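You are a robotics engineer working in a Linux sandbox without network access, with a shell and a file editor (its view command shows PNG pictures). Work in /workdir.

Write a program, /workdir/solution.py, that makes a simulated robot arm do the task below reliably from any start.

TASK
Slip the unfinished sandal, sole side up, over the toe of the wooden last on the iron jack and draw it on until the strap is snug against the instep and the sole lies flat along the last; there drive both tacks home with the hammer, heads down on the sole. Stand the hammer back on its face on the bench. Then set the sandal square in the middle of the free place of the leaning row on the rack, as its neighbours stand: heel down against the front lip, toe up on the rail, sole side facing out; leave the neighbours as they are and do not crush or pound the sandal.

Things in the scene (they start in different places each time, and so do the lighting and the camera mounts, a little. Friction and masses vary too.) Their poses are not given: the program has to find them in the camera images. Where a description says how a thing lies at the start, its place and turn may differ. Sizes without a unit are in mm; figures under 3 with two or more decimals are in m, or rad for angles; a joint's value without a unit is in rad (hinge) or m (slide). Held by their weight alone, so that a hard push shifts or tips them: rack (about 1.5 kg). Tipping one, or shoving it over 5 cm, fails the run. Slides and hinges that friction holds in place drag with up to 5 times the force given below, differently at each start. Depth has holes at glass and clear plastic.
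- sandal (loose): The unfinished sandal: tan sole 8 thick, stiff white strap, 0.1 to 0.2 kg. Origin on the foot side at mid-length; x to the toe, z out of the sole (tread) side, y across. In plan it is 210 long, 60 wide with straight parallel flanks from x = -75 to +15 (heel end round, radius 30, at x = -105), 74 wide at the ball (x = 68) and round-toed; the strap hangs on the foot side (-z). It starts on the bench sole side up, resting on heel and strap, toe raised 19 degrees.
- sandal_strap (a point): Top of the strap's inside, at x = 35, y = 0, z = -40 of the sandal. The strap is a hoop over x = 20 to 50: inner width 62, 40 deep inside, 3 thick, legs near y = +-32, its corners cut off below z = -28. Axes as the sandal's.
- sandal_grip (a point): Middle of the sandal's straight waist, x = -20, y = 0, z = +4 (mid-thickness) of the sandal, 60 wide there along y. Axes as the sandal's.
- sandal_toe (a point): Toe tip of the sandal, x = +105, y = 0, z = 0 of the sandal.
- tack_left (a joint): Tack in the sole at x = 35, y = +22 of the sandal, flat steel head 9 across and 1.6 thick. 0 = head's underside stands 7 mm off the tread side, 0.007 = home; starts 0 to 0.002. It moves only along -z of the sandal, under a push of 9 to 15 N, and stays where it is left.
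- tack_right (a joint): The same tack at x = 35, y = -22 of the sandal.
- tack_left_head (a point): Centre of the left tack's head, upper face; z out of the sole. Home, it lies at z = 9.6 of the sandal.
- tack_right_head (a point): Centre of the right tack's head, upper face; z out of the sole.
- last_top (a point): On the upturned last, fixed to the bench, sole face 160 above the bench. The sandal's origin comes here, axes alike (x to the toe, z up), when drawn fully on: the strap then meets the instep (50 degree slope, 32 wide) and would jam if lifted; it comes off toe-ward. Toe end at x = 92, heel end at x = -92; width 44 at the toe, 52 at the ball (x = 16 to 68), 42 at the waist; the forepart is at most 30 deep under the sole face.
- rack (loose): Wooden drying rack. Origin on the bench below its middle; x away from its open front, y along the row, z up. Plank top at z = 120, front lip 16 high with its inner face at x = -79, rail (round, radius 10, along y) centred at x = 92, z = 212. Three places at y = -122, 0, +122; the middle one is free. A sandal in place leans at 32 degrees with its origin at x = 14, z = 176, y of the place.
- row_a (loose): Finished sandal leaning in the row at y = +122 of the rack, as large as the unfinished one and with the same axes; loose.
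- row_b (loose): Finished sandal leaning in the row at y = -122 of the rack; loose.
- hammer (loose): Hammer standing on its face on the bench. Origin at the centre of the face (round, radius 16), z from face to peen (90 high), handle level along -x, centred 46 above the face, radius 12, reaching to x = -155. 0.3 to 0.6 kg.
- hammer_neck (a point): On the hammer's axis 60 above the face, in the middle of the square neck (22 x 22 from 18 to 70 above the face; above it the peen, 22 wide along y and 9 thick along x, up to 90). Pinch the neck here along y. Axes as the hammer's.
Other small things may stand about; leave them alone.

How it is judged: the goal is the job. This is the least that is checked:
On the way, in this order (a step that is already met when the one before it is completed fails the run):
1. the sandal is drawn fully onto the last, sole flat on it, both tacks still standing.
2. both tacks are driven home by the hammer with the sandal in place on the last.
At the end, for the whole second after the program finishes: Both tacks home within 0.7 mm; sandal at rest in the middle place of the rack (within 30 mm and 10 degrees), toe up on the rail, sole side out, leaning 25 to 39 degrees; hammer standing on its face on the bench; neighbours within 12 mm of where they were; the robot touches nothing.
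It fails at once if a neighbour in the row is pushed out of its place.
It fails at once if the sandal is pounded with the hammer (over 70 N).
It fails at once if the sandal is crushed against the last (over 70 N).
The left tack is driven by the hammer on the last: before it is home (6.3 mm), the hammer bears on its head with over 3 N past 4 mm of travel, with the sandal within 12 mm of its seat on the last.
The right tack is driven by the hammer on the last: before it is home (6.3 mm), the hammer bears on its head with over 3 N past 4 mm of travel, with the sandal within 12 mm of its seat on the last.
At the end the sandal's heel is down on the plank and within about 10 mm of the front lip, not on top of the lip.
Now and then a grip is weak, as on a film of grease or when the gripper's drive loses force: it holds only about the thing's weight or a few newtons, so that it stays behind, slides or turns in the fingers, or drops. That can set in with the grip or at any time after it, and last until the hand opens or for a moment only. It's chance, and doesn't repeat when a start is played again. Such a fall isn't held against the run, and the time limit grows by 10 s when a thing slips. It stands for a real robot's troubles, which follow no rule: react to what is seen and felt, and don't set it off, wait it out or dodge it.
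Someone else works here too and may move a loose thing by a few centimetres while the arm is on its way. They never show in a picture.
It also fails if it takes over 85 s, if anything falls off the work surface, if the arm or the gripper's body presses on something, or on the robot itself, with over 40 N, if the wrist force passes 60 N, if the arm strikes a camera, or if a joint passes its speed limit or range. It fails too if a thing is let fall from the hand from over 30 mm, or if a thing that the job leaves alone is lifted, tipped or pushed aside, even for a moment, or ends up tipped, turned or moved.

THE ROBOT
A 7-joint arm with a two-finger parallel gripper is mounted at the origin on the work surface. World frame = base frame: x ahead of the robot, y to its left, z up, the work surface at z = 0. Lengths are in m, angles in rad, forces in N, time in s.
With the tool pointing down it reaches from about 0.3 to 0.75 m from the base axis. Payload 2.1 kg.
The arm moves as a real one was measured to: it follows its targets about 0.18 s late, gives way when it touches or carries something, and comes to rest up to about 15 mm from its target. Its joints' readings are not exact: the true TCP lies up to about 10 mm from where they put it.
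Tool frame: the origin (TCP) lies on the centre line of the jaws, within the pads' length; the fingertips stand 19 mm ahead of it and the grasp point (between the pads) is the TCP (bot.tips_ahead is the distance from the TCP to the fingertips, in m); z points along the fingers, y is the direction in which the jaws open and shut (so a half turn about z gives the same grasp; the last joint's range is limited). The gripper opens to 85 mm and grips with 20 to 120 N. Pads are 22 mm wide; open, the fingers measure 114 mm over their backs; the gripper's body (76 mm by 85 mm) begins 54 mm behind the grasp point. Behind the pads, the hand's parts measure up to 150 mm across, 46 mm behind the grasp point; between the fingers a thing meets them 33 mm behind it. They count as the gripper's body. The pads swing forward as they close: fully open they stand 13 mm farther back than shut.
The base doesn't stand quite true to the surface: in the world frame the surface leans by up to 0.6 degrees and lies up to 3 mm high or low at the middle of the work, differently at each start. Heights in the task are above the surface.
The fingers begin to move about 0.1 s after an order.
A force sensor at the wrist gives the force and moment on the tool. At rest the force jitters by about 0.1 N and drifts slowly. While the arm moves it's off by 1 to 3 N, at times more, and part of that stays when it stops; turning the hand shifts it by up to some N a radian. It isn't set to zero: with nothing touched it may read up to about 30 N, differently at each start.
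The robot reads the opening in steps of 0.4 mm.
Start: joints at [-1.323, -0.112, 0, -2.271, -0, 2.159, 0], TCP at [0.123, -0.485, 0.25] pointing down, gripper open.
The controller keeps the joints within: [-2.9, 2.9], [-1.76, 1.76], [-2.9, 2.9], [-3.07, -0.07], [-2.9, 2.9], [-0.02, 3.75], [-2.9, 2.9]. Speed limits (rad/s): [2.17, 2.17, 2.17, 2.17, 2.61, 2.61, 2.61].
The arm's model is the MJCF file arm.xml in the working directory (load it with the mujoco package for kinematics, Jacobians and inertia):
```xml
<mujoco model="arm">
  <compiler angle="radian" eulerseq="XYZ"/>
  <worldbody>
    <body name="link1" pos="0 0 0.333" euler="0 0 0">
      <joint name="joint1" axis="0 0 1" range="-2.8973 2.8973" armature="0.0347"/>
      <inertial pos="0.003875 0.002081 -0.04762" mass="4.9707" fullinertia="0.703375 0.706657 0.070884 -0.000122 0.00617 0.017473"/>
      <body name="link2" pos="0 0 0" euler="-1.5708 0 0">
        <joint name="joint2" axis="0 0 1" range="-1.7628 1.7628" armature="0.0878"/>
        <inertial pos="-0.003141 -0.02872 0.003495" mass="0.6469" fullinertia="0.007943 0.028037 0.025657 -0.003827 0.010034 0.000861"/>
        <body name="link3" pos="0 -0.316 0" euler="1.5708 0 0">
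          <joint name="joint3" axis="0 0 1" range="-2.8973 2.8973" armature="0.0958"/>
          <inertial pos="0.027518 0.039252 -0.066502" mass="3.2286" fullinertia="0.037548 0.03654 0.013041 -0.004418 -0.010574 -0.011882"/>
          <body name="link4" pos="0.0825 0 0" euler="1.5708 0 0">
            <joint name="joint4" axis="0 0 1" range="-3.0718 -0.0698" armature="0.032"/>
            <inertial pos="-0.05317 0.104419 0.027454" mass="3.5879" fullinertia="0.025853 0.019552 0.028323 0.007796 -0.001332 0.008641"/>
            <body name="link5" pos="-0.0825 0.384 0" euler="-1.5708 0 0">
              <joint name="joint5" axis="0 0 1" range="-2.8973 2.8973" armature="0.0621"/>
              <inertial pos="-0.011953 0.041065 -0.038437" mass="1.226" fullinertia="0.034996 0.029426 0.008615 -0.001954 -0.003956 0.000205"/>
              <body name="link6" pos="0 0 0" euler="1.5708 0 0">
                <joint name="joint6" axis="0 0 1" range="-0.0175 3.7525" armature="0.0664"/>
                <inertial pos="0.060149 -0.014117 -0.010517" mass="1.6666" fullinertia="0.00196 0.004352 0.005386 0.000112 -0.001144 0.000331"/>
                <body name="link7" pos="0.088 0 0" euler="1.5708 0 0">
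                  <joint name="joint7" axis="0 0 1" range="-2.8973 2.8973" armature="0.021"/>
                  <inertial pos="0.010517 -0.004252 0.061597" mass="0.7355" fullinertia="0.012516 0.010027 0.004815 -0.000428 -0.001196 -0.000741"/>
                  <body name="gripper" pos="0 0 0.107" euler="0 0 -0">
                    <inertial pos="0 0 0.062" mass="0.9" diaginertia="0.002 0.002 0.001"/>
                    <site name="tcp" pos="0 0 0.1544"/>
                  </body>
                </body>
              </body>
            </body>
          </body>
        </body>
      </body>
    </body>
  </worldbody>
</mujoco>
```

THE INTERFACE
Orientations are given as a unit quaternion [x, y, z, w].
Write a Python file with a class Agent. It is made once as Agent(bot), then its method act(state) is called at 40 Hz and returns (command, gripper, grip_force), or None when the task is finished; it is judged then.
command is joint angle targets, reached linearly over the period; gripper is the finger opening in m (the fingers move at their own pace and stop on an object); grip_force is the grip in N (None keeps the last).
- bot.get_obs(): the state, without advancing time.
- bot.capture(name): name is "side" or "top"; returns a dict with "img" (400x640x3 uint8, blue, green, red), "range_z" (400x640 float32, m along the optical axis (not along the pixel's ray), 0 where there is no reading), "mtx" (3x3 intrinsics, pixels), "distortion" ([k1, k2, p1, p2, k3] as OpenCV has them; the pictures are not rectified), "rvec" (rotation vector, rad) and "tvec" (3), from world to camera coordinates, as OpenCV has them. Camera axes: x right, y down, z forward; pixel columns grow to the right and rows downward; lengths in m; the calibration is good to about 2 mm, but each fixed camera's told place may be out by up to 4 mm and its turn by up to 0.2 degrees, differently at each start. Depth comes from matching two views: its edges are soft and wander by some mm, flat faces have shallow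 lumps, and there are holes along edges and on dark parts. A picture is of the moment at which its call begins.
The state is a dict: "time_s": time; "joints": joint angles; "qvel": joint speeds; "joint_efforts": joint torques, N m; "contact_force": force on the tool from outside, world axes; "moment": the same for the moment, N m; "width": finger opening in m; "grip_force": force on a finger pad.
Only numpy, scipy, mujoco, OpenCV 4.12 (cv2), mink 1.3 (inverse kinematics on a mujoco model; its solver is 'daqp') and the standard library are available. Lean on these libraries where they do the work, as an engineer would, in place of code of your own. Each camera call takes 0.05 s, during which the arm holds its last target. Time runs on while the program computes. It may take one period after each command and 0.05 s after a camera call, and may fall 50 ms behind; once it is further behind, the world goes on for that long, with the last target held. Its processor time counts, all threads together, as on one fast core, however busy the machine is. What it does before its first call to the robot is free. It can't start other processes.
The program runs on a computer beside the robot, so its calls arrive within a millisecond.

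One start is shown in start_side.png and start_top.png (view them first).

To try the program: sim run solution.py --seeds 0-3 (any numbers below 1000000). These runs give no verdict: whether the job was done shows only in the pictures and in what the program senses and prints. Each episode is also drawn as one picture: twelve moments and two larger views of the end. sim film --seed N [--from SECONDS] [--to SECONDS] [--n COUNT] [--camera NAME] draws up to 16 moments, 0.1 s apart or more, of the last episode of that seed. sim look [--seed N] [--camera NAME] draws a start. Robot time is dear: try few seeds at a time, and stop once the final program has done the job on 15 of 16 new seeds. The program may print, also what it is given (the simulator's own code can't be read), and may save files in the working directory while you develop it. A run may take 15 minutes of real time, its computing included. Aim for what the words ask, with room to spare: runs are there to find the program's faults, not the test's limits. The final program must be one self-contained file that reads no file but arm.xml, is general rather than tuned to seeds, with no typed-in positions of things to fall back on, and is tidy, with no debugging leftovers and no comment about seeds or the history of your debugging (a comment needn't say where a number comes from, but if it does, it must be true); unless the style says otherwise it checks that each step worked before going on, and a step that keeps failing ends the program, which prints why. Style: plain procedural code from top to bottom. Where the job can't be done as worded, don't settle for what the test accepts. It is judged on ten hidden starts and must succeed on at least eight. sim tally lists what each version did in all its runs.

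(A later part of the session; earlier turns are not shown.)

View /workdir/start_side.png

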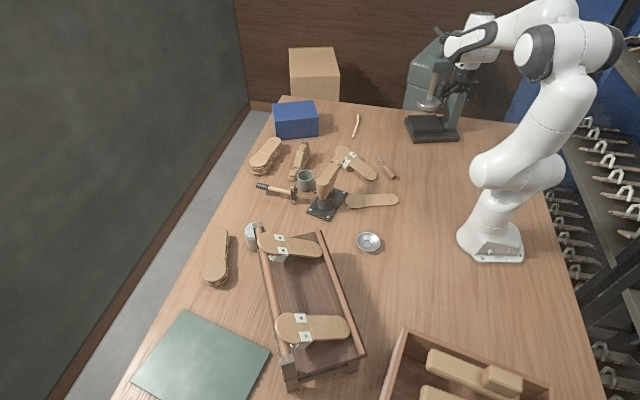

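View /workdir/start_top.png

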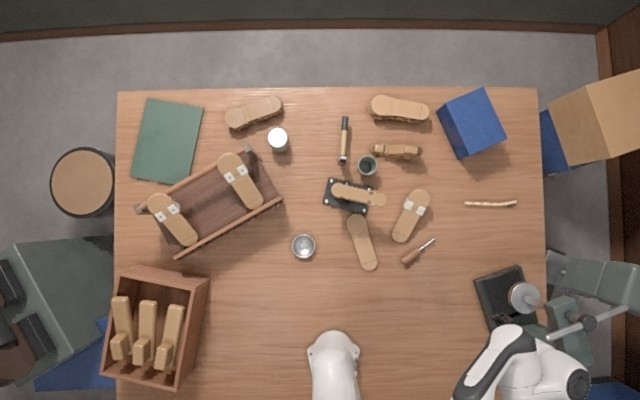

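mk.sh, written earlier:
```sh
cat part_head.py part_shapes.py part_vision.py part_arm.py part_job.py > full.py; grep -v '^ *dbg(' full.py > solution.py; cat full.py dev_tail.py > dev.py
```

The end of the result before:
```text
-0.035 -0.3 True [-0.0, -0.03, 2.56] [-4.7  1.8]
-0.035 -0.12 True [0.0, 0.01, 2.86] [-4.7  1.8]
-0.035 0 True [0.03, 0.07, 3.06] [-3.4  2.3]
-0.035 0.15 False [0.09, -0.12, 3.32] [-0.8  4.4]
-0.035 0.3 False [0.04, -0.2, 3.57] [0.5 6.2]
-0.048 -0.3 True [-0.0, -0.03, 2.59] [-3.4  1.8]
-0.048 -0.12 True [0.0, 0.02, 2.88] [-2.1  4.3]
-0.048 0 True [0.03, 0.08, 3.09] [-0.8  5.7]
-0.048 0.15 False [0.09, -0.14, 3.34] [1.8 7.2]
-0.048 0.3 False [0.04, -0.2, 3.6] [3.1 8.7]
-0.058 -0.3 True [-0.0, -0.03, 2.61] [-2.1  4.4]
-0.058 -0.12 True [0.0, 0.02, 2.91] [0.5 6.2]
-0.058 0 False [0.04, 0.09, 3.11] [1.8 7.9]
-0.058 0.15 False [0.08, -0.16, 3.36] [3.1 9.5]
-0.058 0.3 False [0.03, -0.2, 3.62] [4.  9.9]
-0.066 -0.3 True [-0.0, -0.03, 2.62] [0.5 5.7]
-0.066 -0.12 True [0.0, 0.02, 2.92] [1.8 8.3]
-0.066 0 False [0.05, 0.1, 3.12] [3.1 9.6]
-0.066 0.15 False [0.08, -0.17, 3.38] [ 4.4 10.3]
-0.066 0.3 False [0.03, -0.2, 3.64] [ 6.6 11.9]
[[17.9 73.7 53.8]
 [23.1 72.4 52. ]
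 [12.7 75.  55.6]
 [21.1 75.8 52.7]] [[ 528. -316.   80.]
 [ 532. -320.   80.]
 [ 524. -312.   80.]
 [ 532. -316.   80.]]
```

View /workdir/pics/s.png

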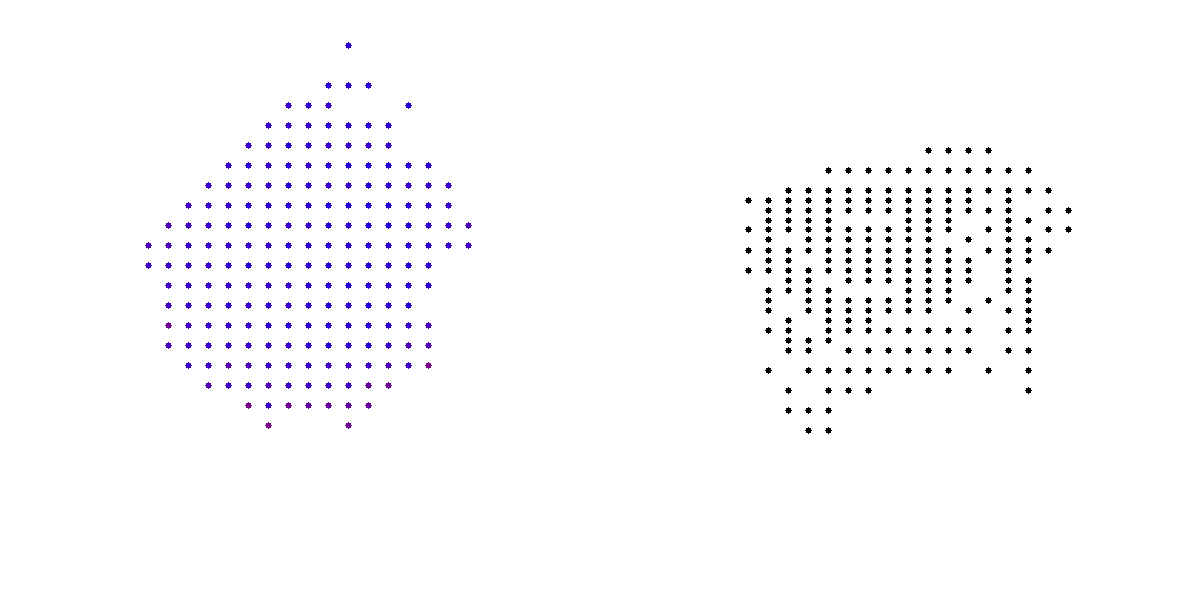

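```bash
cd /workdir && cat > e15.py <<'EOF'
from ed import *
ed('part_job.py','''    grasps = [(0.03 * abs(x + 0.02) + 0.005 * abs(lean) + 0.25 * (0.083 - opening), opening,
               r.sandal @ pose(x=x, z=z, lean=lean))
              for x, z in ((-0.02, 0.001), (-0.003, 0.001), (-0.035, 0.002), (-0.048, 0.005), (-0.058, 0.007))
''','''    # Near the heel the grip is higher, to keep the fingertips off the bench.
    grasps = [(0.03 * abs(x + 0.02) + 0.005 * abs(lean) + 0.25 * (0.083 - opening), opening,
               r.sandal @ pose(x=x, z=max(0.001, 0.26 * (-0.03 - x)), lean=lean))
              for x in (-0.02, -0.003, -0.035, -0.05, -0.066)
''',
'''    """Close the fingers on a thing of known width."""
''','''    """Close the fingers on a thing of known width, gently over the last millimetres."""
    r.grip = grip
    for opening in np.linspace(width + 0.005, width - 0.002, 13):
        r.opening = opening
        yield from tick(r, r.goal, VERTICAL)
''',
'closed = yield from fingers(r, 0.0, grip, VERTICAL)','closed = yield from fingers(r, 0.0, soft=VERTICAL)')
ed('part_arm.py','def fingers(r, opening, grip=None, soft=None):','def fingers(r, opening, soft=None):','r.opening, r.grip = opening, grip or r.grip','r.opening = opening')
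EOF
python e15.py; sh mk.sh; grep -n "fingers(r" solution.py; sim run dev.py --seeds 16,47,45,38 > o3.txt; cut -c1-170 o3.txt | grep -v "again\|now\|held"; sim tally | tail -2; python pl.py 3718 33 41
```

```text
533:def fingers(r, opening, soft=None):
631:def check_fingers(r, width, name):
784:    closed = yield from fingers(r, 0.0, soft=VERTICAL)
799:    check_fingers(r, SANDAL_WIDTH, "sandal")
842:        yield from fingers(r, 0.072)
878:    yield from fingers(r, 0.076)
897:        yield from fingers(r, 0.076)
948:    yield from fingers(r, 0.085, soft=soft)
1035:    check_fingers(r, HAMMER_WIDTH, "hammer")
1118:        yield from fingers(r, r.hammer_opening, soft=VERTICAL)
1170:    yield from fingers(r, 0.08, soft=np.eye(3))
seed 16: ran (50.18 s, 0.61 s of it while the program computed)
  peaks (forces smoothed over 0.04 s; joint_speed as a share of its limit): {'wrist_N': 22.41, 'joint_speed': 0.76}; upsets: ['sandal was moved 20 mm at 2.0 s']
  printed:
    log 3718
      0.0 s     . sandal 0.89
      0.0 s     . last 0.74
      0.0 s     . rack 0.88
      0.0 s     . hammer 0.71
      1.2 s     . way 11.7 0.076 [  -66.     -0.      9.4 -6283.2  -120.     -0. ] [-10.2   6.2  36. ]
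      3.2 s  the sandal has been moved
      3.2 s     . way 3.1 0.07 [  -66.     -0.      9.4 -6283.2  -120.     -0. ] [-10.2   6.3  36. ]
      6.0 s     . pinched [ 66.8  -1.2  -2.1  16.8 119.3   3.9]
     11.8 s     . touch [120.1  -0.3   0.4  -0.1   0.5  -0.7]
     15.2 s     . snug True [ 0.9 -0.   0.8  0.1  0.6  1.3]
     15.8 s     . way 16.0 0.05 [  -0.     0.    68.  3141.6    0.    -0. ] [ 0.  0. 60.]
     17.9 s     . on last 0.97 [ 5.3  0.4  0.  11.3  0.  -0. ]
     17.9 s  the sandal is on the last
     17.9 s     . way 16.0 0.05 [  -0.     0.    68.  3141.6    0.    -0. ] [ 0.  0. 60.]
     18.9 s     . hammer moved 1.0 3
     21.1 s     . pinched [    0.7    -4.1   -68.7 -3137.2     0.7     0.8]
     26.1 s     . pressed travel 6.6 end -1.2 load 26.0 grip 110
     26.1 s  the left tack is home
     29.4 s     . pressed travel 6.8 end -0.1 load 26.0 grip 110
     29.4 s  the right tack is home
     32.4 s     . stood 1.5
     33.7 s     . on last 0.93 [ 5.9  0.6  0.  13.1  0.  -0. ]
     33.7 s  the hammer stands on the bench
     46.0 s     . plank [-67.7   0.2 119.7]
     47.3 s     . lip [-75.    0.7 120.8]
     48.8 s     . placed 1.53 [ 13.7   0.7 175.2   3.3 557.5 -14.2]
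     48.8 s  the sandal stands in the row
seed 47: ran (49.88 s, 0.38 s of it while the program computed)
  peaks (forces smoothed over 0.04 s; joint_speed as a share of its limit): {'wrist_N': 23.11, 'joint_speed': 0.76}
  printed:
    log 5377
      0.0 s     . sandal 0.88
      0.0 s     . last 0.89
      0.0 s     . rack 0.91
      0.0 s     . hammer 0.58
      1.1 s     . way 14.0 0.083 [ -20.    0.    1.    0. -300.    0.] [18.7 -7.1 46.6]
      5.2 s     . pinched [ 19.3  -0.1   4.2  15.1 299.5   0.8]
     11.0 s     . touch [119.9  -0.2   2.1  -1.4  -0.3  -1.1]
     14.5 s     . snug True [-1.7  0.2  2.2 -0.8  1.   0.7]
     15.0 s     . way 16.0 0.05 [    0.      0.     68.  -3141.6     0.     -0. ] [ 0.  0. 60.]
     17.0 s     . on last 1.41 [ 1.5 -1.4 -0.  -6.5  0.   0. ]
     17.0 s  the sandal is on the last
     17.0 s     . way 16.0 0.05 [    0.      0.     68.  -3141.6     0.     -0. ] [ 0.  0. 60.]
     18.0 s     . hammer moved 0.6 3
     20.2 s     . pinched [    0.2    -1.    -68.7 -3145.7     0.3     0.4]
     25.1 s     . pressed travel 6.4 end -1.1 load 26.0 grip 110
     25.1 s  the left tack is home
     28.4 s     . pressed travel 6.5 end -0.1 load 26.1 grip 110
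     28.4 s  the right tack is home
     31.7 s     . stood 1.2
     33.0 s     . on last 1.45 [ 1.1 -1.4 -0.  -7.9  0.   0. ]
     33.0 s  the hammer stands on the bench
     45.6 s     . plank [-67.7  -0.1 118.8]
     47.0 s     . lip [-75.2  -0.1 120.2]
     48.5 s     . placed 1.53 [ 13.9   0.1 175.7   4.9 563.1 -17. ]
     48.5 s  the sandal stands in the row
seed 45: ran (47.41 s, 0.68 s of it while the program computed)
  peaks (forces smoothed over 0.04 s; joint_speed as a share of its limit): {'wrist_N': 23.61, 'joint_speed': 0.79}
  printed:
    log 3174
      0.0 s     . sandal 0.87
      0.0 s     . last 0.88
      0.0 s     . rack 0.84
      0.0 s     . hammer 0.60
      1.2 s     . way 15.5 0.083 [-3. -0.  1.  0. -0.  0.] [-7.3  9.5 36. ]
      5.1 s     . pinched [ 3.1  1.6 -1.9 -2.3 -0.9 -1. ]
      9.5 s     . touch [120.1  -0.    1.8   1.4   0.1  -0.4]
     13.1 s     . snug True [-0.1  0.1  2.  -1.7  0.1  0.5]
     13.7 s     . way 12.9 0.05 [  -0.     0.    68.  3141.6    0.     0. ] [ 0.  0. 60.]
     15.2 s     . on last 1.53 [ 1.5 -1.1  0.  -6.   0.   0. ]
     15.2 s  the sandal is on the last
     15.2 s     . way 12.9 0.05 [  -0.     0.    68.  3141.6    0.     0. ] [ 0.  0. 60.]
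     16.2 s     . hammer moved 1.5 14
     18.4 s     . pinched [    2.     -3.5   -68.8 -3138.1     0.4     0.5]
     23.5 s     . pressed travel 7.6 end -1.7 load 26.2 grip 110
     23.5 s  the left tack is home
     26.9 s     . pressed travel 7.7 end -0.2 load 26.3 grip 110
     26.9 s  the right tack is home
     30.1 s     . stood 2.0
     31.5 s     . on last 1.45 [ 1.6 -1.   0.  -6.8  0.   0. ]
     31.5 s  the hammer stands on the bench
     43.2 s     . plank [-67.8   0.  120.1]
     44.5 s     . lip [-75.1  -0.1 121.2]
     46.0 s     . placed 1.55 [ 13.9   0.2 175.4   3.8 564.3 -22.9]
     46.0 s  the sandal stands in the row
seed 38: ran (51.41 s, 0.48 s of it while the program computed)
  peaks (forces smoothed over 0.04 s; joint_speed as a share of its limit): {'wrist_N': 23.54, 'joint_speed': 0.76}; upsets: ['sandal was moved 34 mm at 2.0 s']
  printed:
    log 7983
      0.0 s     . sandal 0.89
      0.0 s     . last 0.77
      0.0 s     . rack 0.89
      0.0 s     . hammer 0.81
      1.2 s     . way 15.1 0.083 [-50.    0.    5.2   0.   -0.    0. ] [-12.   -0.5  36. ]
      3.3 s  the sandal has been moved
      3.3 s     . way 15.1 0.083 [-50.    0.    5.2   0.   -0.    0. ] [-12.   -0.6  36. ]
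      6.2 s     . pinched [ 50.1   2.4  -6.3 -37.8  -1.  -12.1]
      7.7 s     . pinched [ 49.6   0.   -5.7 -10.7  -0.5  -3.4]
     13.8 s     . touch [120.2   0.   -0.1   1.6   0.   -1. ]
     17.4 s     . snug True [-0.5 -0.2 -0.3 -0.4  0.1 -0.5]
     17.9 s     . way 16.0 0.05 [  -0.     0.    68.  3141.6    0.    -0. ] [ 0.  0. 60.]
     19.5 s     . on last 1.51 [ 0.6 -1.2 -0.  -9.8  0.  -0. ]
     19.5 s  the sandal is on the last
     19.5 s     . way 16.0 0.05 [  -0.     0.    68.  3141.6    0.    -0. ] [ 0.  0. 60.]
     20.5 s     . hammer moved 0.9 2
     22.7 s     . pinched [   -0.9    -2.1   -68.6 -3151.3     0.7    -0.2]
     27.5 s     . pressed travel 7.4 end 0.9 load 26.3 grip 112
     27.5 s  the left tack is home
     30.9 s     . pressed travel 7.4 end -0.1 load 26.5 grip 112
     30.9 s  the right tack is home
     34.0 s     . stood 1.5
     35.3 s     . on last 1.37 [ 0.7 -1.1 -0.  -9.8  0.   0. ]
     35.3 s  the hammer stands on the bench
     47.1 s     . plank [-67.5   0.2 118.5]
     48.5 s     . lip [-74.7   0.5 119.7]
     50.0 s     . placed 1.53 [ 13.8   0.8 175.2 -10.  558.1   9.3]
     50.0 s  the sandal stands in the row
seed 16 drawn, picture: /workdir/pics/film_93_16.png
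seed 38 drawn, picture: /workdir/pics/film_93_38.png
seed 45 drawn, picture: /workdir/pics/film_93_45.png
seed 47 drawn, picture: /workdir/pics/film_93_47.png
4 run
version 29, dev.py: 4 runs, on seeds 16,38,45,47; peak wrist force 24 N, highest fall 1 mm, largest shift of a thing to be left alone 0 mm
The program as it stands hasn't run.
```

```bash
cd /workdir && sed -n '545,790p' solution.py
```

```bash
cd /workdir && sed -n '790,1240p' solution.py; awk 'length>120{print FNR": "length}' solution.py
```

```text
# ---------------------------------------------------------------- finding things

def say(r, text):
    print(f"{r.state['time_s']:5.1f} s  {text}")


def look(r):
    """Let the arm come to rest and take both views."""
    yield from hold(r, 0.15)
    if gap(hand(r), r.goal)[0] > 0.02:
        raise Failed("the hand does not get to where it is sent")
    return [make_view([r.bot.capture(name)], level) for name, level in r.levels.items()]


def find(views, thing, rest, height, name):
    T, score = search_bench(views, thing, rest, height)
    if score < 0.35:
        raise Failed(f"the {name} is not to be seen standing as it should")
    return fit(views, thing, T, STANDING)


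def survey(r):
    """Level both cameras on the bench, find the things, and bring the side camera into line with the top one."""
    shots = {name: [r.bot.capture(name) for _ in range(2)] for name in ("top", "side")}
    r.levels = {name: bench_level(make_view(shots[name], pose())) for name in shots}
    top, side = [make_view(shots[name], r.levels[name]) for name in shots]
    r.sandal = find([top], SANDAL, SANDAL_AT_REST, 0.043, "sandal")
    r.last = find([top], LAST, LAST_AT_REST, 0.160, "last")
    r.rack = find([top], RACK, pose(), 0.120, "rack")

    scene = assembly(*[(inv(r.last) @ T, thing) for T, thing in ((r.sandal, SANDAL), (r.last, LAST), (r.rack, RACK))])
    seen = search_near([side], scene, r.last, 0.012, 0)[0]
    seen = fit([side], scene, seen, STANDING)
    tilts = [rotvec_of(level[:3, :3]) for level in r.levels.values()]
    middle = np.mean([apply(level, r.last[:3, 3]) for level in r.levels.values()], axis=0)
    r.base[:3, :3] = turn(np.mean(tilts, axis=0))
    r.base[:3, 3] = middle - r.base[:3, :3] @ r.last[:3, 3]
    r.base = shifted(r.base, (r.last - seen)[:3, 3] / 2)
    r.levels["side"] = r.last @ inv(seen) @ r.levels["side"]
    side.T = side.T @ seen @ inv(r.last)
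    r.hammer = find([top, side], HAMMER, pose(), 0.075, "hammer")
    r.goal = hand(r)
    r.base_doubt = np.eye(2) * 0.002 ** 2
    note_clutter(r, [top, side])


def find_again(views, thing, rests):
    """Where a thing that stood in one of the poses `rests` stands now, within a few centimetres, and the evidence."""
    starts = [rests[0], *[search_near(views, thing, T, 0.06, 0.35)[0] for T in rests]]
    seen = [fit(views, thing, T, STANDING) for T in starts]
    scores = np.array([evidence(views, thing, T) for T in seen])
    best = scores.argmax() if scores.max() > scores[0] + 0.05 else 0
    return seen[best], scores[best]


def see_held(r, views, thing):
    """The held thing's pose in the hand now, and by how much it has slid and turned between the pads."""
    H = hand(r)
    guesses = np.array([H @ pose(x, 0, z, lean=lean) @ r.held for lean in np.radians(np.arange(-90, 91, 4))
                        for x in (-0.024, -0.012, 0, 0.012, 0.024) for z in (-0.016, -0.008, 0, 0.008)])
    starts = [H @ r.held, *guesses[np.argsort(-match(views, thing, guesses))[:2]]]
    slack = (0.008, 0.005, 0.006, 0.004, 0.08, 0.02) if thing is SANDAL else (0.006, 0.003, 0.004, 0.004, 0.08, 0.015)
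    seen = [fit(views, thing, T, slack, H[:3, :3], thing is SANDAL) for T in starts]
    scores = np.array([evidence(views, thing, T) for T in seen]) + [0.15, 0, 0]
    now = inv(H) @ seen[scores.argmax()]
    change = now @ inv(r.held)
    return now, change[:3, 3], abs(rotvec_of(change[:3, :3])[1])


def shift_base(r, offset):
    """Take the hand to be `offset` from where the joint readings put it."""
    r.base, r.goal = shifted(r.base, offset), shifted(r.goal, offset)


def correct_base(r):
    """The jaws centre what they hold, so an offset seen across them is the joint readings' error: take it out."""
    H = hand(r)
    across = H[:2, 1]
    r.base_doubt += np.eye(2) * 0.001 ** 2
    gain = r.base_doubt @ across / (across @ r.base_doubt @ across + 0.001 ** 2)
    r.base_doubt -= np.outer(gain, across @ r.base_doubt)
    pinched = apply(r.held, inv(r.held)[:3, 3] * [1, 0, 1])
    shift_base(r, np.r_[gain * pinched[1], 0])
    r.held = inv(hand(r)) @ H @ r.held


def check_fingers(r, width, name):
    if r.state["width"] < width - 0.012:
        r.held = None
        raise Setback(f"the {name} has left the fingers")


def grip_is_weak(r):
    return r.state["grip_force"] < 0.4 * r.grip


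# ---------------------------------------------------------------- keeping clear of things

def boxes(*rows):
    """Boxes from rows of (x from, x to, half width in y, z from, z to), as their middles and half sizes."""
    return [(np.array([a + b, 0, c + d]) / 2000, np.array([b - a, 2 * y, d - c]) / 2000) for a, b, y, c, d in rows]


SANDAL_BODY = boxes((-105, 20, 30, 0, 8), (20, 105, 37, 0, 8), (20, 50, 34, -43, 0))
HAMMER_BODY = boxes((-16, 16, 16, 0, 90), (-155, 0, 12, 0, 58))
LAST_SKIN = np.vstack([grid(range(-90, 71, 10), (-24, 0, 24), (0, -15, -30)), grid((82,), (-18, 18), (0, -12, -24)),
                       grid((92,), (0,), (0, -12, -24)), grid(range(-90, 21, 11), (-20, 20), range(-130, -30, 15))])


def hand_body(opening):
    half = opening * 500
    return boxes((-12, 12, half + 14, -14, 15), (-14, 14, half + 24, 15, 32), (-19, 19, max(half + 33, 66), 32, 95),
                 (-38, 38, 43, 54, 154), (-55, 55, 55, 154, 270))


def distances(body, points):
    """From each point to a body made of boxes; negative inside it."""
    excess = np.array([abs(points - middle) - half for middle, half in body])
    return (np.linalg.norm(np.maximum(excess, 0), axis=2) + np.minimum(excess.max(2), 0)).min(0)


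def note_clutter(r, views):
    """Keep the points of everything that stands on the bench, but for the sandal and the hammer."""
    found = []
    for view in views:
        depth = cv2.medianBlur(view.depth, 3)
        smeared = cv2.morphologyEx(depth, cv2.MORPH_GRADIENT, np.ones((3, 3))) > 0.022
        points = cloud(SimpleNamespace(**{**vars(view), "depth": depth * ~smeared}), 1)
        found.append(points[(points[:, 2] > 0.012) & (points[:, 2] < 0.25)])
    cells = np.round(np.vstack(found) / 0.004).astype(int)
    points = cells[np.unique(cells @ [10 ** 6, 10 ** 3, 1], return_index=True)[1]] * 0.004
    for T, body in ((r.sandal, SANDAL_BODY), (r.hammer, HAMMER_BODY), (r.last, boxes((-92, 92, 26, -140, 0)))):
        beneath = np.min([distances(body, apply(inv(T), points + rise * UP)) for rise in (0, 0.02, 0.04)], axis=0)
        points = points[beneath > 0.014]
    # Thin rims read too low.
    raised = points[(points[:, 2] > 0.035) & (points[:, 2] < 0.065)] + 0.014 * UP
    r.clutter = np.vstack([points, raised, apply(r.last, LAST_SKIN)])


def clearance(body, poses, points):
    """The least distance from the points to a body on straight legs through the poses."""
    steps = [poses[-1]]
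    for A, B in zip(poses, poses[1:]):
        steps += [shifted(A, s * (B - A)[:3, 3]) for s in np.linspace(0, 1, 2 + int(gap(A, B)[0] / 0.025))[:-1]]
    return distances(body, np.vstack([apply(inv(T), points) for T in steps])).min(initial=1.0)


def choose_way(r, grasps, ways_to, T, body, points):
    """The best (opening, [high, hover, grasp]) for the thing at T, by its cost and its room among the points.

    `grasps` lists (cost, opening, grasp), and ways_to(grasp) gives (cost, way) pairs."""
    points = points[np.linalg.norm(points[:, :2] - T[:2, 3], axis=1) < 0.2]
    bounds = [min(clearance(hand_body(opening), [grasp], points), 0.016) - cost for cost, opening, grasp in grasps]
    best, choice = -0.02, None
    hopeful = (i for i in np.argsort(bounds)[::-1] if bounds[i] > best and suits_wrist(r, grasps[i][2]))
    for i in islice(hopeful, 10):
        cost, opening, grasp = grasps[i]
        for extra, way in ways_to(grasp):
            if bounds[i] - extra > best:
                room = clearance(hand_body(opening), way, points)
                carried = clearance(body, [shifted(H @ inv(grasp) @ T, 0.005 * UP) for H in way[:2]], points)
                score = min(room, 0.016, carried + 0.008) - cost - extra
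                if score > best:
                    best, choice = score, (opening, way)
    if choice is None:
        raise Failed("there is no room for the hand")
    return choice


def plan_sandal_grasp(r):
    """Somewhere along the straight flanks, coming in at a slant if something overhangs."""
    def ways_to(grasp):
        for back in (0.012, 0.035, -0.02, 0.06, -0.04, 0.09):
            hover = shifted(grasp, apply(pose(yaw=yaw_of(r.sandal)), np.array([-back, 0, 0.04 - 0.33 * back])))
            away = (hover - r.last @ pose(x=0.07))[:2, 3]
            for aside in (0, 0.05):
                high = shifted(hover, (*(aside * away / np.linalg.norm(away)), 0.22 - hover[2, 3]))
                yield 0.015 * abs(back - 0.012) + 0.01 * aside, [high, hover, grasp]

    # Near the heel the grip is higher, to keep the fingertips off the bench.
    grasps = [(0.03 * abs(x + 0.02) + 0.005 * abs(lean) + 0.25 * (0.083 - opening), opening,
               r.sandal @ pose(x=x, z=max(0.001, 0.26 * (-0.03 - x)), lean=lean))
              for x in (-0.02, -0.003, -0.035, -0.05, -0.066)
              for lean in (0, 0.15, 0.3, -0.12, -0.3) for opening in (0.083, 0.076, 0.070)]
    return choose_way(r, grasps, ways_to, r.sandal, SANDAL_BODY, r.clutter)


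def plan_hammer_grasp(r):
    """From above, or along the line of the handle if the sandal on the last overhangs."""
    def ways_to(grasp):
        for cost, aside, rise in ((0, 0, 0.06), (0.008, 0.065, 0.012), (0.008, -0.065, 0.012)):
            hover = shifted(grasp, apply(pose(yaw=yaw_of(r.hammer)), np.array([aside, 0, rise])))
            yield cost, [shifted(hover, (0.16 - rise) * UP), hover, grasp]

    grasps = [(0.04 * abs(lean) + 0.2 * (0.05 - opening), opening, r.hammer @ pose(z=0.068, yaw=np.pi, lean=lean))
              for lean in (0, -0.15, 0.15, -0.3, 0.3) for opening in (0.05, 0.038)]
    obstacles = np.vstack([r.clutter, apply(r.last, SANDAL.edges[:, :3])])
    return choose_way(r, grasps, ways_to, r.hammer, HAMMER_BODY, obstacles)


def change_way(r, opening, way):
    """From one hover to another: straight across if there is room, else over the top."""
    across = [shifted(r.goal, 0.015 * UP), shifted(way[1], 0.015 * UP), way[1]]
    near = r.clutter[np.linalg.norm(r.clutter[:, :2] - r.goal[:2, 3], axis=1) < 0.2]
    r.opening = opening
    if clearance(hand_body(opening), [r.goal, *across], near) > 0.012:
        yield from move(r, *across)
    else:
        yield from move(r, r.way[0], *way[:2])
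    r.way = way


# ---------------------------------------------------------------- taking hold

def lower_onto(r, grasp):
    """Bring the open fingers down round a thing. If one lands on it, step that way and give False."""
    start, zero = r.goal, np.r_[force(r), r.state["moment"]]
    if (yield from move_guarded(r, grasp, 0.055, 5, pad_limit=0.15)):
        return True
    if gap(hand(r), grasp)[0] < 0.006:
        yield from move(r, r.goal @ pose(z=0.002))
        return True
    pushed, turned = np.split(np.r_[force(r, 1), r.state["moment"]] - zero, 2)
    lever = (turned + np.cross(SENSOR_TO_TCP * grasp[:3, 2], pushed)) @ grasp[:3, 0] / np.linalg.norm(pushed)
    say(r, "a finger came down on something")
    # A touch beyond the pads' inner faces is on the finger's back, from something beside the thing.
    inside = abs(lever) < r.opening / 2 + 0.014
    yield from move(r, start)
    shift_base(r, (-0.005 if inside else 0.003) * np.sign(lever) * grasp[:3, 1] * [1, 1, 0])
    yield from move(r, start)
    return False


def pinch(r, width, grip, name):
    """Close the fingers on a thing of known width, gently over the last millimetres."""
    r.grip = grip
    for opening in np.linspace(width + 0.005, width - 0.002, 13):
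        r.opening = opening
        yield from tick(r, r.goal, VERTICAL)
    closed = yield from fingers(r, 0.0, soft=VERTICAL)
    if abs(closed - width) > 0.006:
        r.held = None
        raise Setback(f"the fingers closed to {closed * 1000:.0f} mm, not on the {name}")


# ---------------------------------------------------------------- handling the sandal
```

```text
# ---------------------------------------------------------------- handling the sandal

SANDAL_WIDTH = 0.060
CLEAR_OF_TOE = 0.120


def check_sandal(r):
    """Look at the sandal in the hand and update r.held; a Setback if the grip has failed. Returns the views."""
    views = yield from look(r)
    check_fingers(r, SANDAL_WIDTH, "sandal")
    now, slide, turned = see_held(r, views, SANDAL)
    if turned > 0.12 or abs(slide[0]) > 0.018 or abs(slide[2]) > 0.009 or grip_is_weak(r):
        r.held = now
        raise Setback("the sandal is slipping in the fingers")
    if turned < 0.08:
        # Unless it has turned, its pitch is better known from how it lay than from the pictures.
        H = hand(r)
        start = H @ shifted(r.held, (now - r.held)[:3, 3])
        now = inv(H) @ fit(views, SANDAL, start, (0.008, 0.005, 0.004, 0.003, 0.004, 0.012), H[:3, :3], True)
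    r.held = now
    correct_base(r)
    return views


def take_from_bench(r):
    r.opening, r.way = plan_sandal_grasp(r)
    yield from move(r, *r.way[:2])
    for _ in range(5):
        seen, score = find_again((yield from look(r)), SANDAL, [r.sandal])
        if score < 0.2:
            raise Setback("the sandal is no longer where it lay")
        distance, angle = gap(seen, r.sandal)
        if distance > 0.004 or angle > 0.04:
            say(r, "the sandal has been moved")
            r.sandal = seen
            yield from change_way(r, *plan_sandal_grasp(r))
        elif (yield from lower_onto(r, r.way[2])):
            break
    else:
        raise Failed("the fingers can't be brought round the sandal")
    high, hover, grasp = r.bench_way = r.way
    r.bench_place = r.sandal

    # A pad that arrives first swings the sandal round, and the grip locks it so: then take hold afresh.
    for last_try in (False, False, True):
        yield from pinch(r, SANDAL_WIDTH, 60, "sandal")
        views = yield from look(r)
        r.sandal = fit(views, SANDAL, fit(views, SANDAL, r.sandal, STANDING), STANDING)
        r.held = inv(hand(r)) @ r.sandal
        correct_base(r)
        if abs(yaw_of(r.held)) < 0.03 or last_try:
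            break
        yield from fingers(r, 0.072)
        yield from move(r, shifted(r.sandal @ inv(r.bench_place) @ grasp, (r.goal - grasp)[2, 3] * UP))
    yield from move(r, shifted(hover, 0.005 * UP), speed=0.1)
    yield from check_sandal(r)
    return high


def take_hold(r):
    """Grip the sandal where it lies on the last or in the rack."""
    # Square to the sole, the hand would line up with the forearm at the rack, and the wrist would whirl.
    grasp = r.sandal @ pose(x=-0.020, z=0.001, lean=-0.25)
    r.opening = 0.082
    rise = shifted(r.goal, max(0.235 - r.goal[2, 3], 0) * UP)
    yield from move(r, rise, grasp @ pose(z=0.085), grasp @ pose(z=0.04))
    yield from hold(r, 0.15)
    for _ in range(3):
        if (yield from lower_onto(r, grasp)):
            yield from pinch(r, SANDAL_WIDTH, 60, "sandal")
            r.held = inv(hand(r)) @ r.sandal
            return
    raise Failed("the fingers can't be brought round the sandal")


def lay_on_bench(r):
    """Put a sandal that is held askew back where it was picked up, as near its lie at rest as the wrist allows."""
    lean = min(np.radians(19), np.radians(42) + lean_of(r.held))
    T = pose(*r.bench_place[:2, 3], yaw=yaw_of(r.bench_place), lean=lean)
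    lowest = apply(T, np.array([[-0.105, 0, 0], [0.02, 0, -0.043], [0.05, 0, -0.043], [0.105, 0, 0]]))[:, 2].min()
    down = shifted(T, (0.008 - lowest) * UP) @ inv(r.held)
    high, hover, grasp = r.bench_way
    if r.goal[2, 3] > 0.15:
        yield from move(r, shifted(r.goal, max(0.27 - r.goal[2, 3], 0) * UP), shifted(high, 0.05 * UP))
    yield from move(r, shifted(down, (hover - grasp)[:3, 3] * [1, 1, 0] + 0.03 * UP))
    yield from hold(r, 0.15)
    if (yield from move_guarded(r, down, 0.06, 4)):
        yield from feel(r, -UP, 0.012, 0.025, 1.5)
    yield from fingers(r, 0.076)
    yield from move(r, shifted(r.goal, (hover - grasp)[:3, 3] + 0.01 * UP), high)


def see_on_last(r, views):
    guesses = [r.last @ pose(x, y) for x in np.arange(-0.004, 0.09, 0.004) for y in (-0.004, 0, 0.004)]
    return fit(views, SANDAL, guesses[match(views, SANDAL, guesses).argmax()], STANDING)


def see_in_rack(r, views):
    T = search_near(views, SANDAL, r.rack @ PLACE, 0.03, 0.2)[0]
    return fit(views, SANDAL, fit(views, SANDAL, T, LOOSE, T[:3, :3], True), LOOSE, T[:3, :3], True)


def recover_sandal(r):
    """Set the sandal down if it is still in the hand, stand clear, and find where it lies."""
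    if r.held is not None:
        yield from lay_on_bench(r)
    else:
        yield from fingers(r, 0.076)
    r.held = None
    yield from move(r, shifted(r.goal, max(0.25 - r.goal[2, 3], 0) * UP), r.lookout)
    views = yield from look(r)
    found = {"bench": fit(views, SANDAL, search_bench(views, SANDAL, SANDAL_AT_REST, 0.043)[0], STANDING),
             "last": see_on_last(r, views), "rack": see_in_rack(r, views)}
    scores = {place: evidence(views, SANDAL, T) for place, T in found.items()}
    r.place = max(scores, key=scores.get)
    r.sandal = found[r.place]
    if scores[r.place] < 0.9:
        raise Failed("the sandal does not lie sole side up anywhere within reach")
    note_clutter(r, views)


# ---------------------------------------------------------------- onto the last

def sandal_over_last(r, x, z, lean=0.0):
    """The hand's pose that puts the held sandal at x, z of the last."""
    return r.last @ pose(x=x, z=z, lean=lean) @ inv(r.held)


def slip_over_toe(r, *way):
    """Bring the held sandal before the last and slide it on until the instep is near."""
    for _ in range(3):
        # With the toe raised the hand leans out of the top camera's way.
        lean = np.radians(28) + lean_of(r.held)
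        yield from move(r, *way, sandal_over_last(r, CLEAR_OF_TOE + 0.01, 0.017 + 0.105 * np.sin(lean), lean))
        yield from check_sandal(r)
        yield from move(r, sandal_over_last(r, CLEAR_OF_TOE, 0.011))
        yield from hold(r, 0.25)
        if not (yield from feel(r, -UP, 0.022, 0.015, 1.5)):
            yield from move(r, sandal_over_last(r, CLEAR_OF_TOE, 0.02))
            yield from check_sandal(r)
            raise Setback("the sole did not meet the last")
        start = shifted(r.goal, 0.0008 * UP)
        if (yield from move_guarded(r, shifted(start, (0.012 - CLEAR_OF_TOE) * r.last[:3, 0]), 0.06, 7, VERTICAL)):
            return
        say(r, "the strap caught on the last")
        yield from move(r, start, speed=0.08)
        way = [shifted(start, 0.012 * UP)]
    raise Failed("the strap keeps catching on the last")


def draw_snug(r):
    """Lay the sole on the last, pull the strap against the instep, and let go. True if the instep was felt."""
    toeward = r.last[:3, 0]
    soft = VERTICAL + np.outer(toeward, toeward)
    yield from feel(r, -UP, 0.006, 0.015, 1.5)
    snug = yield from feel(r, -toeward, 0.022, 0.02, 7, soft)
    yield from hold(r, 0.1, soft)
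    snug = snug and abs((inv(r.last) @ hand(r) @ r.held)[0, 3]) < 0.007
    yield from fingers(r, 0.085, soft=soft)
    r.held = None
    return snug


def is_seated(r, within):
    x, y, _, yaw, _, _ = coordinates(inv(r.last) @ r.sandal)
    return x < within and abs(y) < 0.005 and abs(yaw) < 0.06


def put_on_last(r):
    for _ in range(4):
        try:
            if r.place == "bench":
                high = yield from take_from_bench(r)
                yield from slip_over_toe(r, high)
            else:
                yield from take_hold(r)
                yield from move_guarded(r, sandal_over_last(r, 0.012, 0.001), 0.05, 7, VERTICAL)
                yield from hold(r, 0.15)
            snug = yield from draw_snug(r)
            yield from move(r, shifted(r.goal, 0.065 * UP), plan_hammer_grasp(r)[1][0])
            views = yield from look(r)
            r.sandal, r.place = see_on_last(r, views), "last"
            if evidence(views, SANDAL, r.sandal) < 0.5:
                raise Setback("the sandal did not stay on the last")
            if is_seated(r, 0.009 if snug else 0.003):
                return say(r, "the sandal is on the last")
            say(r, "the sandal is not fully on")
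        except Setback as trouble:
            say(r, trouble)
            yield from recover_sandal(r)
    raise Failed("the sandal could not be drawn onto the last")


# ---------------------------------------------------------------- the hammer

HAMMER_WIDTH = 0.022
HAMMER_TIPPED = pose(x=-0.016) @ pose(lean=np.arctan2(34, 139)) @ pose(x=0.016)  # on its rim and its handle's end


def upright(T):
    return pose(*T[:2, 3], yaw=yaw_of(T))


def see_hammer(r, views):
    other = upright(r.hammer) @ (HAMMER_TIPPED if lean_of(r.hammer) < 0.1 else pose())
    seen, score = find_again(views, HAMMER, [r.hammer, other])
    if score < 0.35:
        raise Failed("the hammer is not standing where it should")
    return seen


def hammer_over_bench(r, rise):
    """The hand's pose that holds the hammer upright, just clear of where it stands and `rise` higher."""
    return shifted(r.hammer, r.way_out + rise * UP) @ inv(r.held)


def take_hammer(r):
    r.opening, r.way = plan_hammer_grasp(r)
    yield from move(r, r.way[1])
    for _ in range(5):
        seen = see_hammer(r, (yield from look(r)))
        distance, angle = gap(seen, r.hammer)
        if distance > 0.008 or angle > 0.08:
            say(r, "the hammer has been moved")
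            r.hammer = seen
            yield from change_way(r, *plan_hammer_grasp(r))
        elif (yield from lower_onto(r, r.way[2])):
            break
    else:
        raise Failed("the fingers can't be brought round the hammer")
    r.hammer_opening, r.way_out = r.opening, np.minimum((r.way[1] - r.way[2])[:3, 3], [1, 1, 0.024])
    yield from pinch(r, HAMMER_WIDTH, 110, "hammer")
    views = yield from look(r)
    H = hand(r)
    centred = shifted(r.hammer, -(inv(H) @ r.hammer)[1, 3] * H[:3, 1] * [1, 1, 0])
    r.held = inv(H) @ fit(views, HAMMER, fit(views, HAMMER, centred, STANDING), STANDING)
    r.hammer = upright(H @ r.held)
    correct_base(r)
    yield from move(r, hammer_over_bench(r, 0))
    yield from check_hammer(r)


def check_hammer(r):
    """Look at the hammer in the hand and follow a small slip; a Setback if the grip has failed. Returns the views."""
    views = yield from look(r)
    check_fingers(r, HAMMER_WIDTH, "hammer")
    now, slide, turned = see_held(r, views, RAISED_HAMMER)
    if turned > 0.06 or np.linalg.norm(slide) > 0.009:
        r.held = now
    if turned > 0.16 or slide[2] < -0.013 or grip_is_weak(r):
        raise Setback("the hammer is slipping in the fingers")
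    return views


def press_tack(r, home, pressed_before):
    """Push the hammer's face down to a hard stop. True if that has left the tack home, at the height `home`."""
    zero, heights, loads = force(r, 4)[2], [], []
    limit = 26
    for n in range(220):
        yield from tick(r, shifted(r.goal, -0.022 * DT * min((n + 1) / 6, 1) * UP), VERTICAL)
        heights.append((hand(r) @ r.held)[2, 3] - home)
        loads.append(force(r)[2] - zero)
        travel = heights[np.argmax(np.array(loads) > 4)] - heights[-1]
        if loads[-1] > limit and heights[-1] > 0.003 and travel < 0.004:
            limit = 45
        if loads[-1] > limit or heights[-1] < -0.018:
            break
    halt(r)
    # A tack resists all the way down; if the load fell away, the face skidded off it or the grip gave.
    resisted = min(loads[np.argmax(np.array(loads) > 7):]) > 4.5
    driven = resisted and (travel > 0.004 or pressed_before and abs(heights[-1]) < 0.003)
    if driven or heights[-1] < 0:
        r.held = shifted(r.held, -heights[-1] * UP)
    if loads[-1] <= limit or grip_is_weak(r):
        raise Setback("the hammer is sliding up between the fingers")
    return driven


def hammer_tacks(r, standing, pressed):
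    """Drive the tacks at the y of the sandal listed in `standing`, striking each off as it goes home."""
    rise = 0.205
    for _ in range(5):
        tack = apply(r.sandal, np.array([0.035, standing[0], 0.0096]))
        above = pose(*(tack + 0.016 * UP), yaw=yaw_of(r.hammer))
        lifted = shifted(r.goal, (rise - (r.goal @ r.held)[2, 3]) * UP)
        yield from move(r, lifted, shifted(above, 0.012 * UP) @ inv(r.held), above @ inv(r.held))
        views = yield from check_hammer(r)
        if gap(see_on_last(r, views), r.sandal)[0] > 0.006:
            raise Setback("the sandal has shifted on the last")
        if max(gap(r.goal @ r.held, above)) > 0.003:
            yield from move(r, above @ inv(r.held))
            yield from hold(r, 0.15)
        pressed.append(standing[0])
        if (yield from press_tack(r, tack[2], pressed.count(standing[0]) > 1)):
            say(r, f"the {'left' if standing.pop(0) > 0 else 'right'} tack is home")
        if not standing:
            return
        rise = 0.192
    raise Failed("a tack won't go home")


def stand_hammer(r):
    """Bring the hammer's face down on the bench where it came from."""
    if abs(lean_of(r.held)) > 0.9:
        raise Failed("the hammer has turned too far in the fingers to be stood up")
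    if r.goal[2, 3] > 0.15:
        yield from move(r, shifted(r.goal, 0.03 * UP), hammer_over_bench(r, 0.18), hammer_over_bench(r, 0.006))
        try:
            yield from check_hammer(r)
        except Setback as trouble:
            say(r, trouble)
        if r.held is None:
            return
    if (yield from move_guarded(r, shifted(r.hammer, 0.005 * UP) @ inv(r.held), 0.06, 5)):
        yield from feel(r, -UP, 0.02, 0.018, 3)


def drive_tacks(r):
    standing, pressed = [0.021, -0.021], []
    for _ in range(4):
        try:
            yield from take_hammer(r)
            if standing:
                yield from hammer_tacks(r, standing, pressed)
        except Setback as trouble:
            say(r, trouble)
        if r.held is not None:
            yield from stand_hammer(r)
        yield from fingers(r, r.hammer_opening, soft=VERTICAL)
        r.held = None
        yield from move(r, shifted(r.goal, r.way_out), shifted(r.goal, r.way_out + 0.045 * UP), speed=0.15)
        views = yield from look(r)
        r.hammer, r.sandal = see_hammer(r, views), see_on_last(r, views)
        if not standing and lean_of(r.hammer) < 0.1:
            return say(r, "the hammer stands on the bench")
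        if standing and not is_seated(r, 0.007):
            yield from put_on_last(r)
    raise Failed("the tacks could not be driven and the hammer stood back")


# ---------------------------------------------------------------- into the rack

def sandal_over_place(r, forward, up, lean=0.03):
    """The hand's pose that puts the held sandal's heel so far from its place, leaning by so much more."""
    heel = shifted(r.rack @ PLACE @ pose(x=-0.105), forward * r.rack[:3, 0] + up * UP)
    return heel @ pose(lean=lean) @ pose(x=0.105) @ inv(r.held)


def draw_off(r):
    yield from take_hold(r)
    yield from hold(r, 0.1)
    if grip_is_weak(r):
        r.held = None
        raise Setback("the grip on the sandal is weak")
    yield from move(r, shifted(r.goal, 0.008 * r.last[:3, 0] + 0.002 * UP))
    if not (yield from move_guarded(r, sandal_over_last(r, CLEAR_OF_TOE - 0.015, 0.002), 0.09, 10, VERTICAL)):
        r.held = None
        raise Setback("the sandal caught on the last")
    return shifted(r.goal, 0.085 * UP + 0.015 * r.last[:3, 0])


def lean_in_rack(r, *way):
    """Carry the sandal in from the rack's open front, stand its heel against the lip, and let go."""
    yield from move(r, *way, sandal_over_place(r, -0.10, 0.10, 0))
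    views = yield from check_sandal(r)
    r.rack = find_again(views, RACK, [r.rack])[0]
    # The strap clears the rail only on a slant, and the heel clears the lip only from above.
    yield from move(r, sandal_over_place(r, -0.022, 0.058))
    views = yield from check_sandal(r)
    r.rack = fit(views, RACK, r.rack, STANDING)
    for forward, up in ((0.002, 0.022), (0.007, 0.009)):
        if not (yield from move_guarded(r, sandal_over_place(r, forward, up), 0.06, 4)):
            yield from move(r, sandal_over_place(r, -0.022, 0.058), speed=0.1)
            raise Setback("the sandal met something on its way into the rack")
    if not (yield from feel(r, -UP, 0.018, 0.012, 1.5)):
        say(r, "the plank was not felt under the heel")
    yield from move(r, shifted(r.goal, 0.0008 * UP))
    yield from hold(r, 0.2)
    if not (yield from feel(r, -r.rack[:3, 0], 0.012, 0.012, 2)):
        say(r, "the lip was not felt behind the heel")
    yield from fingers(r, 0.08, soft=np.eye(3))
    r.held = None
    yield from move(r, r.goal @ pose(z=0.05), r.goal @ pose(x=-0.04, z=0.12))


def put_in_rack(r):
    for _ in range(4):
        try:
            if r.place == "last":
                way = [(yield from draw_off(r))]
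            elif r.place == "bench":
                way = [shifted((yield from take_from_bench(r)), 0.04 * UP)]
            else:
                yield from take_hold(r)
                way = [shifted(r.goal, 0.02 * UP), shifted(r.goal, 0.02 * UP) @ pose(z=0.05)]
            yield from lean_in_rack(r, *way)
            views = yield from look(r)
            r.sandal, r.place = see_in_rack(r, views), "rack"
            if evidence(views, SANDAL, r.sandal) < 0.7:
                raise Setback("the sandal did not stay in the rack")
            distance, angle = gap(r.sandal @ pose(x=-0.105), r.rack @ PLACE @ pose(x=-0.105))
            if distance < 0.007 and angle < 0.08:
                return say(r, "the sandal stands in the row")
            say(r, "the sandal is not square in its place")
        except Setback as trouble:
            say(r, trouble)
            yield from recover_sandal(r)
    raise Failed("the sandal could not be stood in the rack")


# ---------------------------------------------------------------- the job

def job(r):
    survey(r)
    r.place, r.held = "bench", None
    # The hand starts beside the sole press: draw in towards the base before swinging round.
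    r.lookout = shifted(r.goal, np.r_[-0.11 * r.goal[:2, 3] / np.linalg.norm(r.goal[:2, 3]), 0])
    yield from move(r, r.lookout)
    yield from put_on_last(r)
    yield from drive_tacks(r)
    yield from put_in_rack(r)


class Agent:
    def __init__(self, bot):
        self.robot = make_robot(bot)
        self.steps = job(self.robot)

    def act(self, state):
        self.robot.state = state
        try:
            return next(self.steps, None)
        except Failed as reason:
            say(self.robot, f"stopped: {reason}")
            return None
```

```bash
cd /workdir && cat > e16.py <<'EOF'
from ed import *
ed('part_job.py','listed in `standing`, striking each off as it goes home.','listed in `standing`, taking each off the list as it goes home.',
'def take_from_bench(r):\n','def take_from_bench(r):\n    """Grip the sandal and lift it just clear of the bench. Returns a pose high above, to leave by."""\n',
'def put_on_last(r):\n','def put_on_last(r):\n    """Draw the sandal on from wherever it lies, until it is seen to be seated."""\n',
'def take_hammer(r):\n','def take_hammer(r):\n    """Pinch the hammer\'s neck and lift it just clear of the bench."""\n',
'def drive_tacks(r):\n','def drive_tacks(r):\n    """Drive both tacks and stand the hammer back; after a slip, stand it down and grip it afresh."""\n',
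'def draw_off(r):\n','def draw_off(r):\n    """Slide the sandal toe-ward until the strap is free. Returns a pose above, to leave by."""\n',
'def put_in_rack(r):\n','def put_in_rack(r):\n    """Lean the sandal in the row from wherever it lies, until it is seen to stand square."""\n')
EOF
python e16.py; sh mk.sh; md5sum solution.py; sim run solution.py --seeds 100-107 > r1.txt; cat r1.txt; sim tally | tail -2
```

```text
a86b6633bce086294ca8611e8d5c4f15  solution.py
seed 100: ran (50.5 s, 0.3 s of it while the program computed)
  peaks (forces smoothed over 0.04 s; joint_speed as a share of its limit): {'wrist_N': 23.56, 'joint_speed': 0.77}
  printed:
     17.4 s  the sandal is on the last
     25.5 s  the left tack is home
     28.8 s  the right tack is home
     33.3 s  the hammer stands on the bench
     49.1 s  the sandal stands in the row
seed 101: ran (47.96 s, 0.41 s of it while the program computed)
  peaks (forces smoothed over 0.04 s; joint_speed as a share of its limit): {'wrist_N': 22.96, 'joint_speed': 0.78}
  printed:
     16.1 s  the sandal is on the last
     24.0 s  the left tack is home
     27.4 s  the right tack is home
     31.8 s  the hammer stands on the bench
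     46.6 s  the sandal stands in the row
seed 102: ran (55.89 s, 0.29 s of it while the program computed)
  peaks (forces smoothed over 0.04 s; joint_speed as a share of its limit): {'wrist_N': 22.85, 'joint_speed': 0.77}; upsets: ['sandal was moved 26 mm at 2.1 s']
  printed:
      3.2 s  the sandal has been moved
     17.6 s  the sandal is on the last
     21.5 s  the hammer is slipping in the fingers
     31.5 s  the left tack is home
     34.9 s  the right tack is home
     39.3 s  the hammer stands on the bench
     54.5 s  the sandal stands in the row
seed 103: ran (56.37 s, 0.44 s of it while the program computed)
  peaks (forces smoothed over 0.04 s; joint_speed as a share of its limit): {'wrist_N': 22.02, 'joint_speed': 0.78}; upsets: ['sandal was moved 18 mm at 2.0 s']
  printed:
      3.1 s  the sandal has been moved
     17.6 s  the sandal is on the last
     25.7 s  the left tack is home
     29.1 s  the right tack is home
     33.7 s  the hammer stands on the bench
     37.8 s  the grip on the sandal is weak
     55.0 s  the sandal stands in the row
seed 104: ran (49.8 s, 0.3 s of it while the program computed)
  peaks (forces smoothed over 0.04 s; joint_speed as a share of its limit): {'wrist_N': 21.89, 'joint_speed': 0.77}
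  printed:
     17.0 s  the sandal is on the last
     25.2 s  the left tack is home
     28.5 s  the right tack is home
     33.0 s  the hammer stands on the bench
     48.4 s  the sandal stands in the row
seed 105: ran (65.87 s, 0.37 s of it while the program computed)
  peaks (forces smoothed over 0.04 s; joint_speed as a share of its limit): {'wrist_N': 22.41, 'joint_speed': 0.77}; upsets: ['sandal was moved 29 mm at 2.2 s']
  printed:
      3.3 s  the sandal has been moved
     18.4 s  the sandal is on the last
     26.4 s  the left tack is home
     29.8 s  the right tack is home
     34.1 s  the hammer stands on the bench
     42.9 s  the sandal is slipping in the fingers
     64.5 s  the sandal stands in the row
seed 106: ran (55.89 s, 0.39 s of it while the program computed)
  peaks (forces smoothed over 0.04 s; joint_speed as a share of its limit): {'wrist_N': 22.11, 'joint_speed': 0.77}
  printed:
     17.1 s  the sandal is on the last
     25.1 s  the left tack is home
     28.5 s  the right tack is home
     32.9 s  the hammer stands on the bench
     37.0 s  the grip on the sandal is weak
     54.5 s  the sandal stands in the row
seed 107: ran (48.92 s, 0.37 s of it while the program computed)
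  peaks (forces smoothed over 0.04 s; joint_speed as a share of its limit): {'wrist_N': 23.34, 'joint_speed': 0.76}
  printed:
     16.9 s  the sandal is on the last
     25.0 s  the left tack is home
     28.4 s  the right tack is home
     32.8 s  the hammer stands on the bench
     47.5 s  the sandal stands in the row
seed 100 drawn, picture: /workdir/pics/film_101_100.png
seed 101 drawn, picture: /workdir/pics/film_101_101.png
seed 102 drawn, picture: /workdir/pics/film_101_102.png
seed 103 drawn, picture: /workdir/pics/film_101_103.png
seed 104 drawn, picture: /workdir/pics/film_101_104.png
seed 105 drawn, picture: /workdir/pics/film_101_105.png
seed 106 drawn, picture: /workdir/pics/film_101_106.png
seed 107 drawn, picture: /workdir/pics/film_101_107.png
8 run
version 29, dev.py: 4 runs, on seeds 16,38,45,47; peak wrist force 24 N, highest fall 1 mm, largest shift of a thing to be left alone 0 mm
version 30, solution.py as it stands: 8 runs, on seeds 100-107; peak wrist force 24 N, highest fall 1 mm, largest shift of a thing to be left alone 2 mm
```

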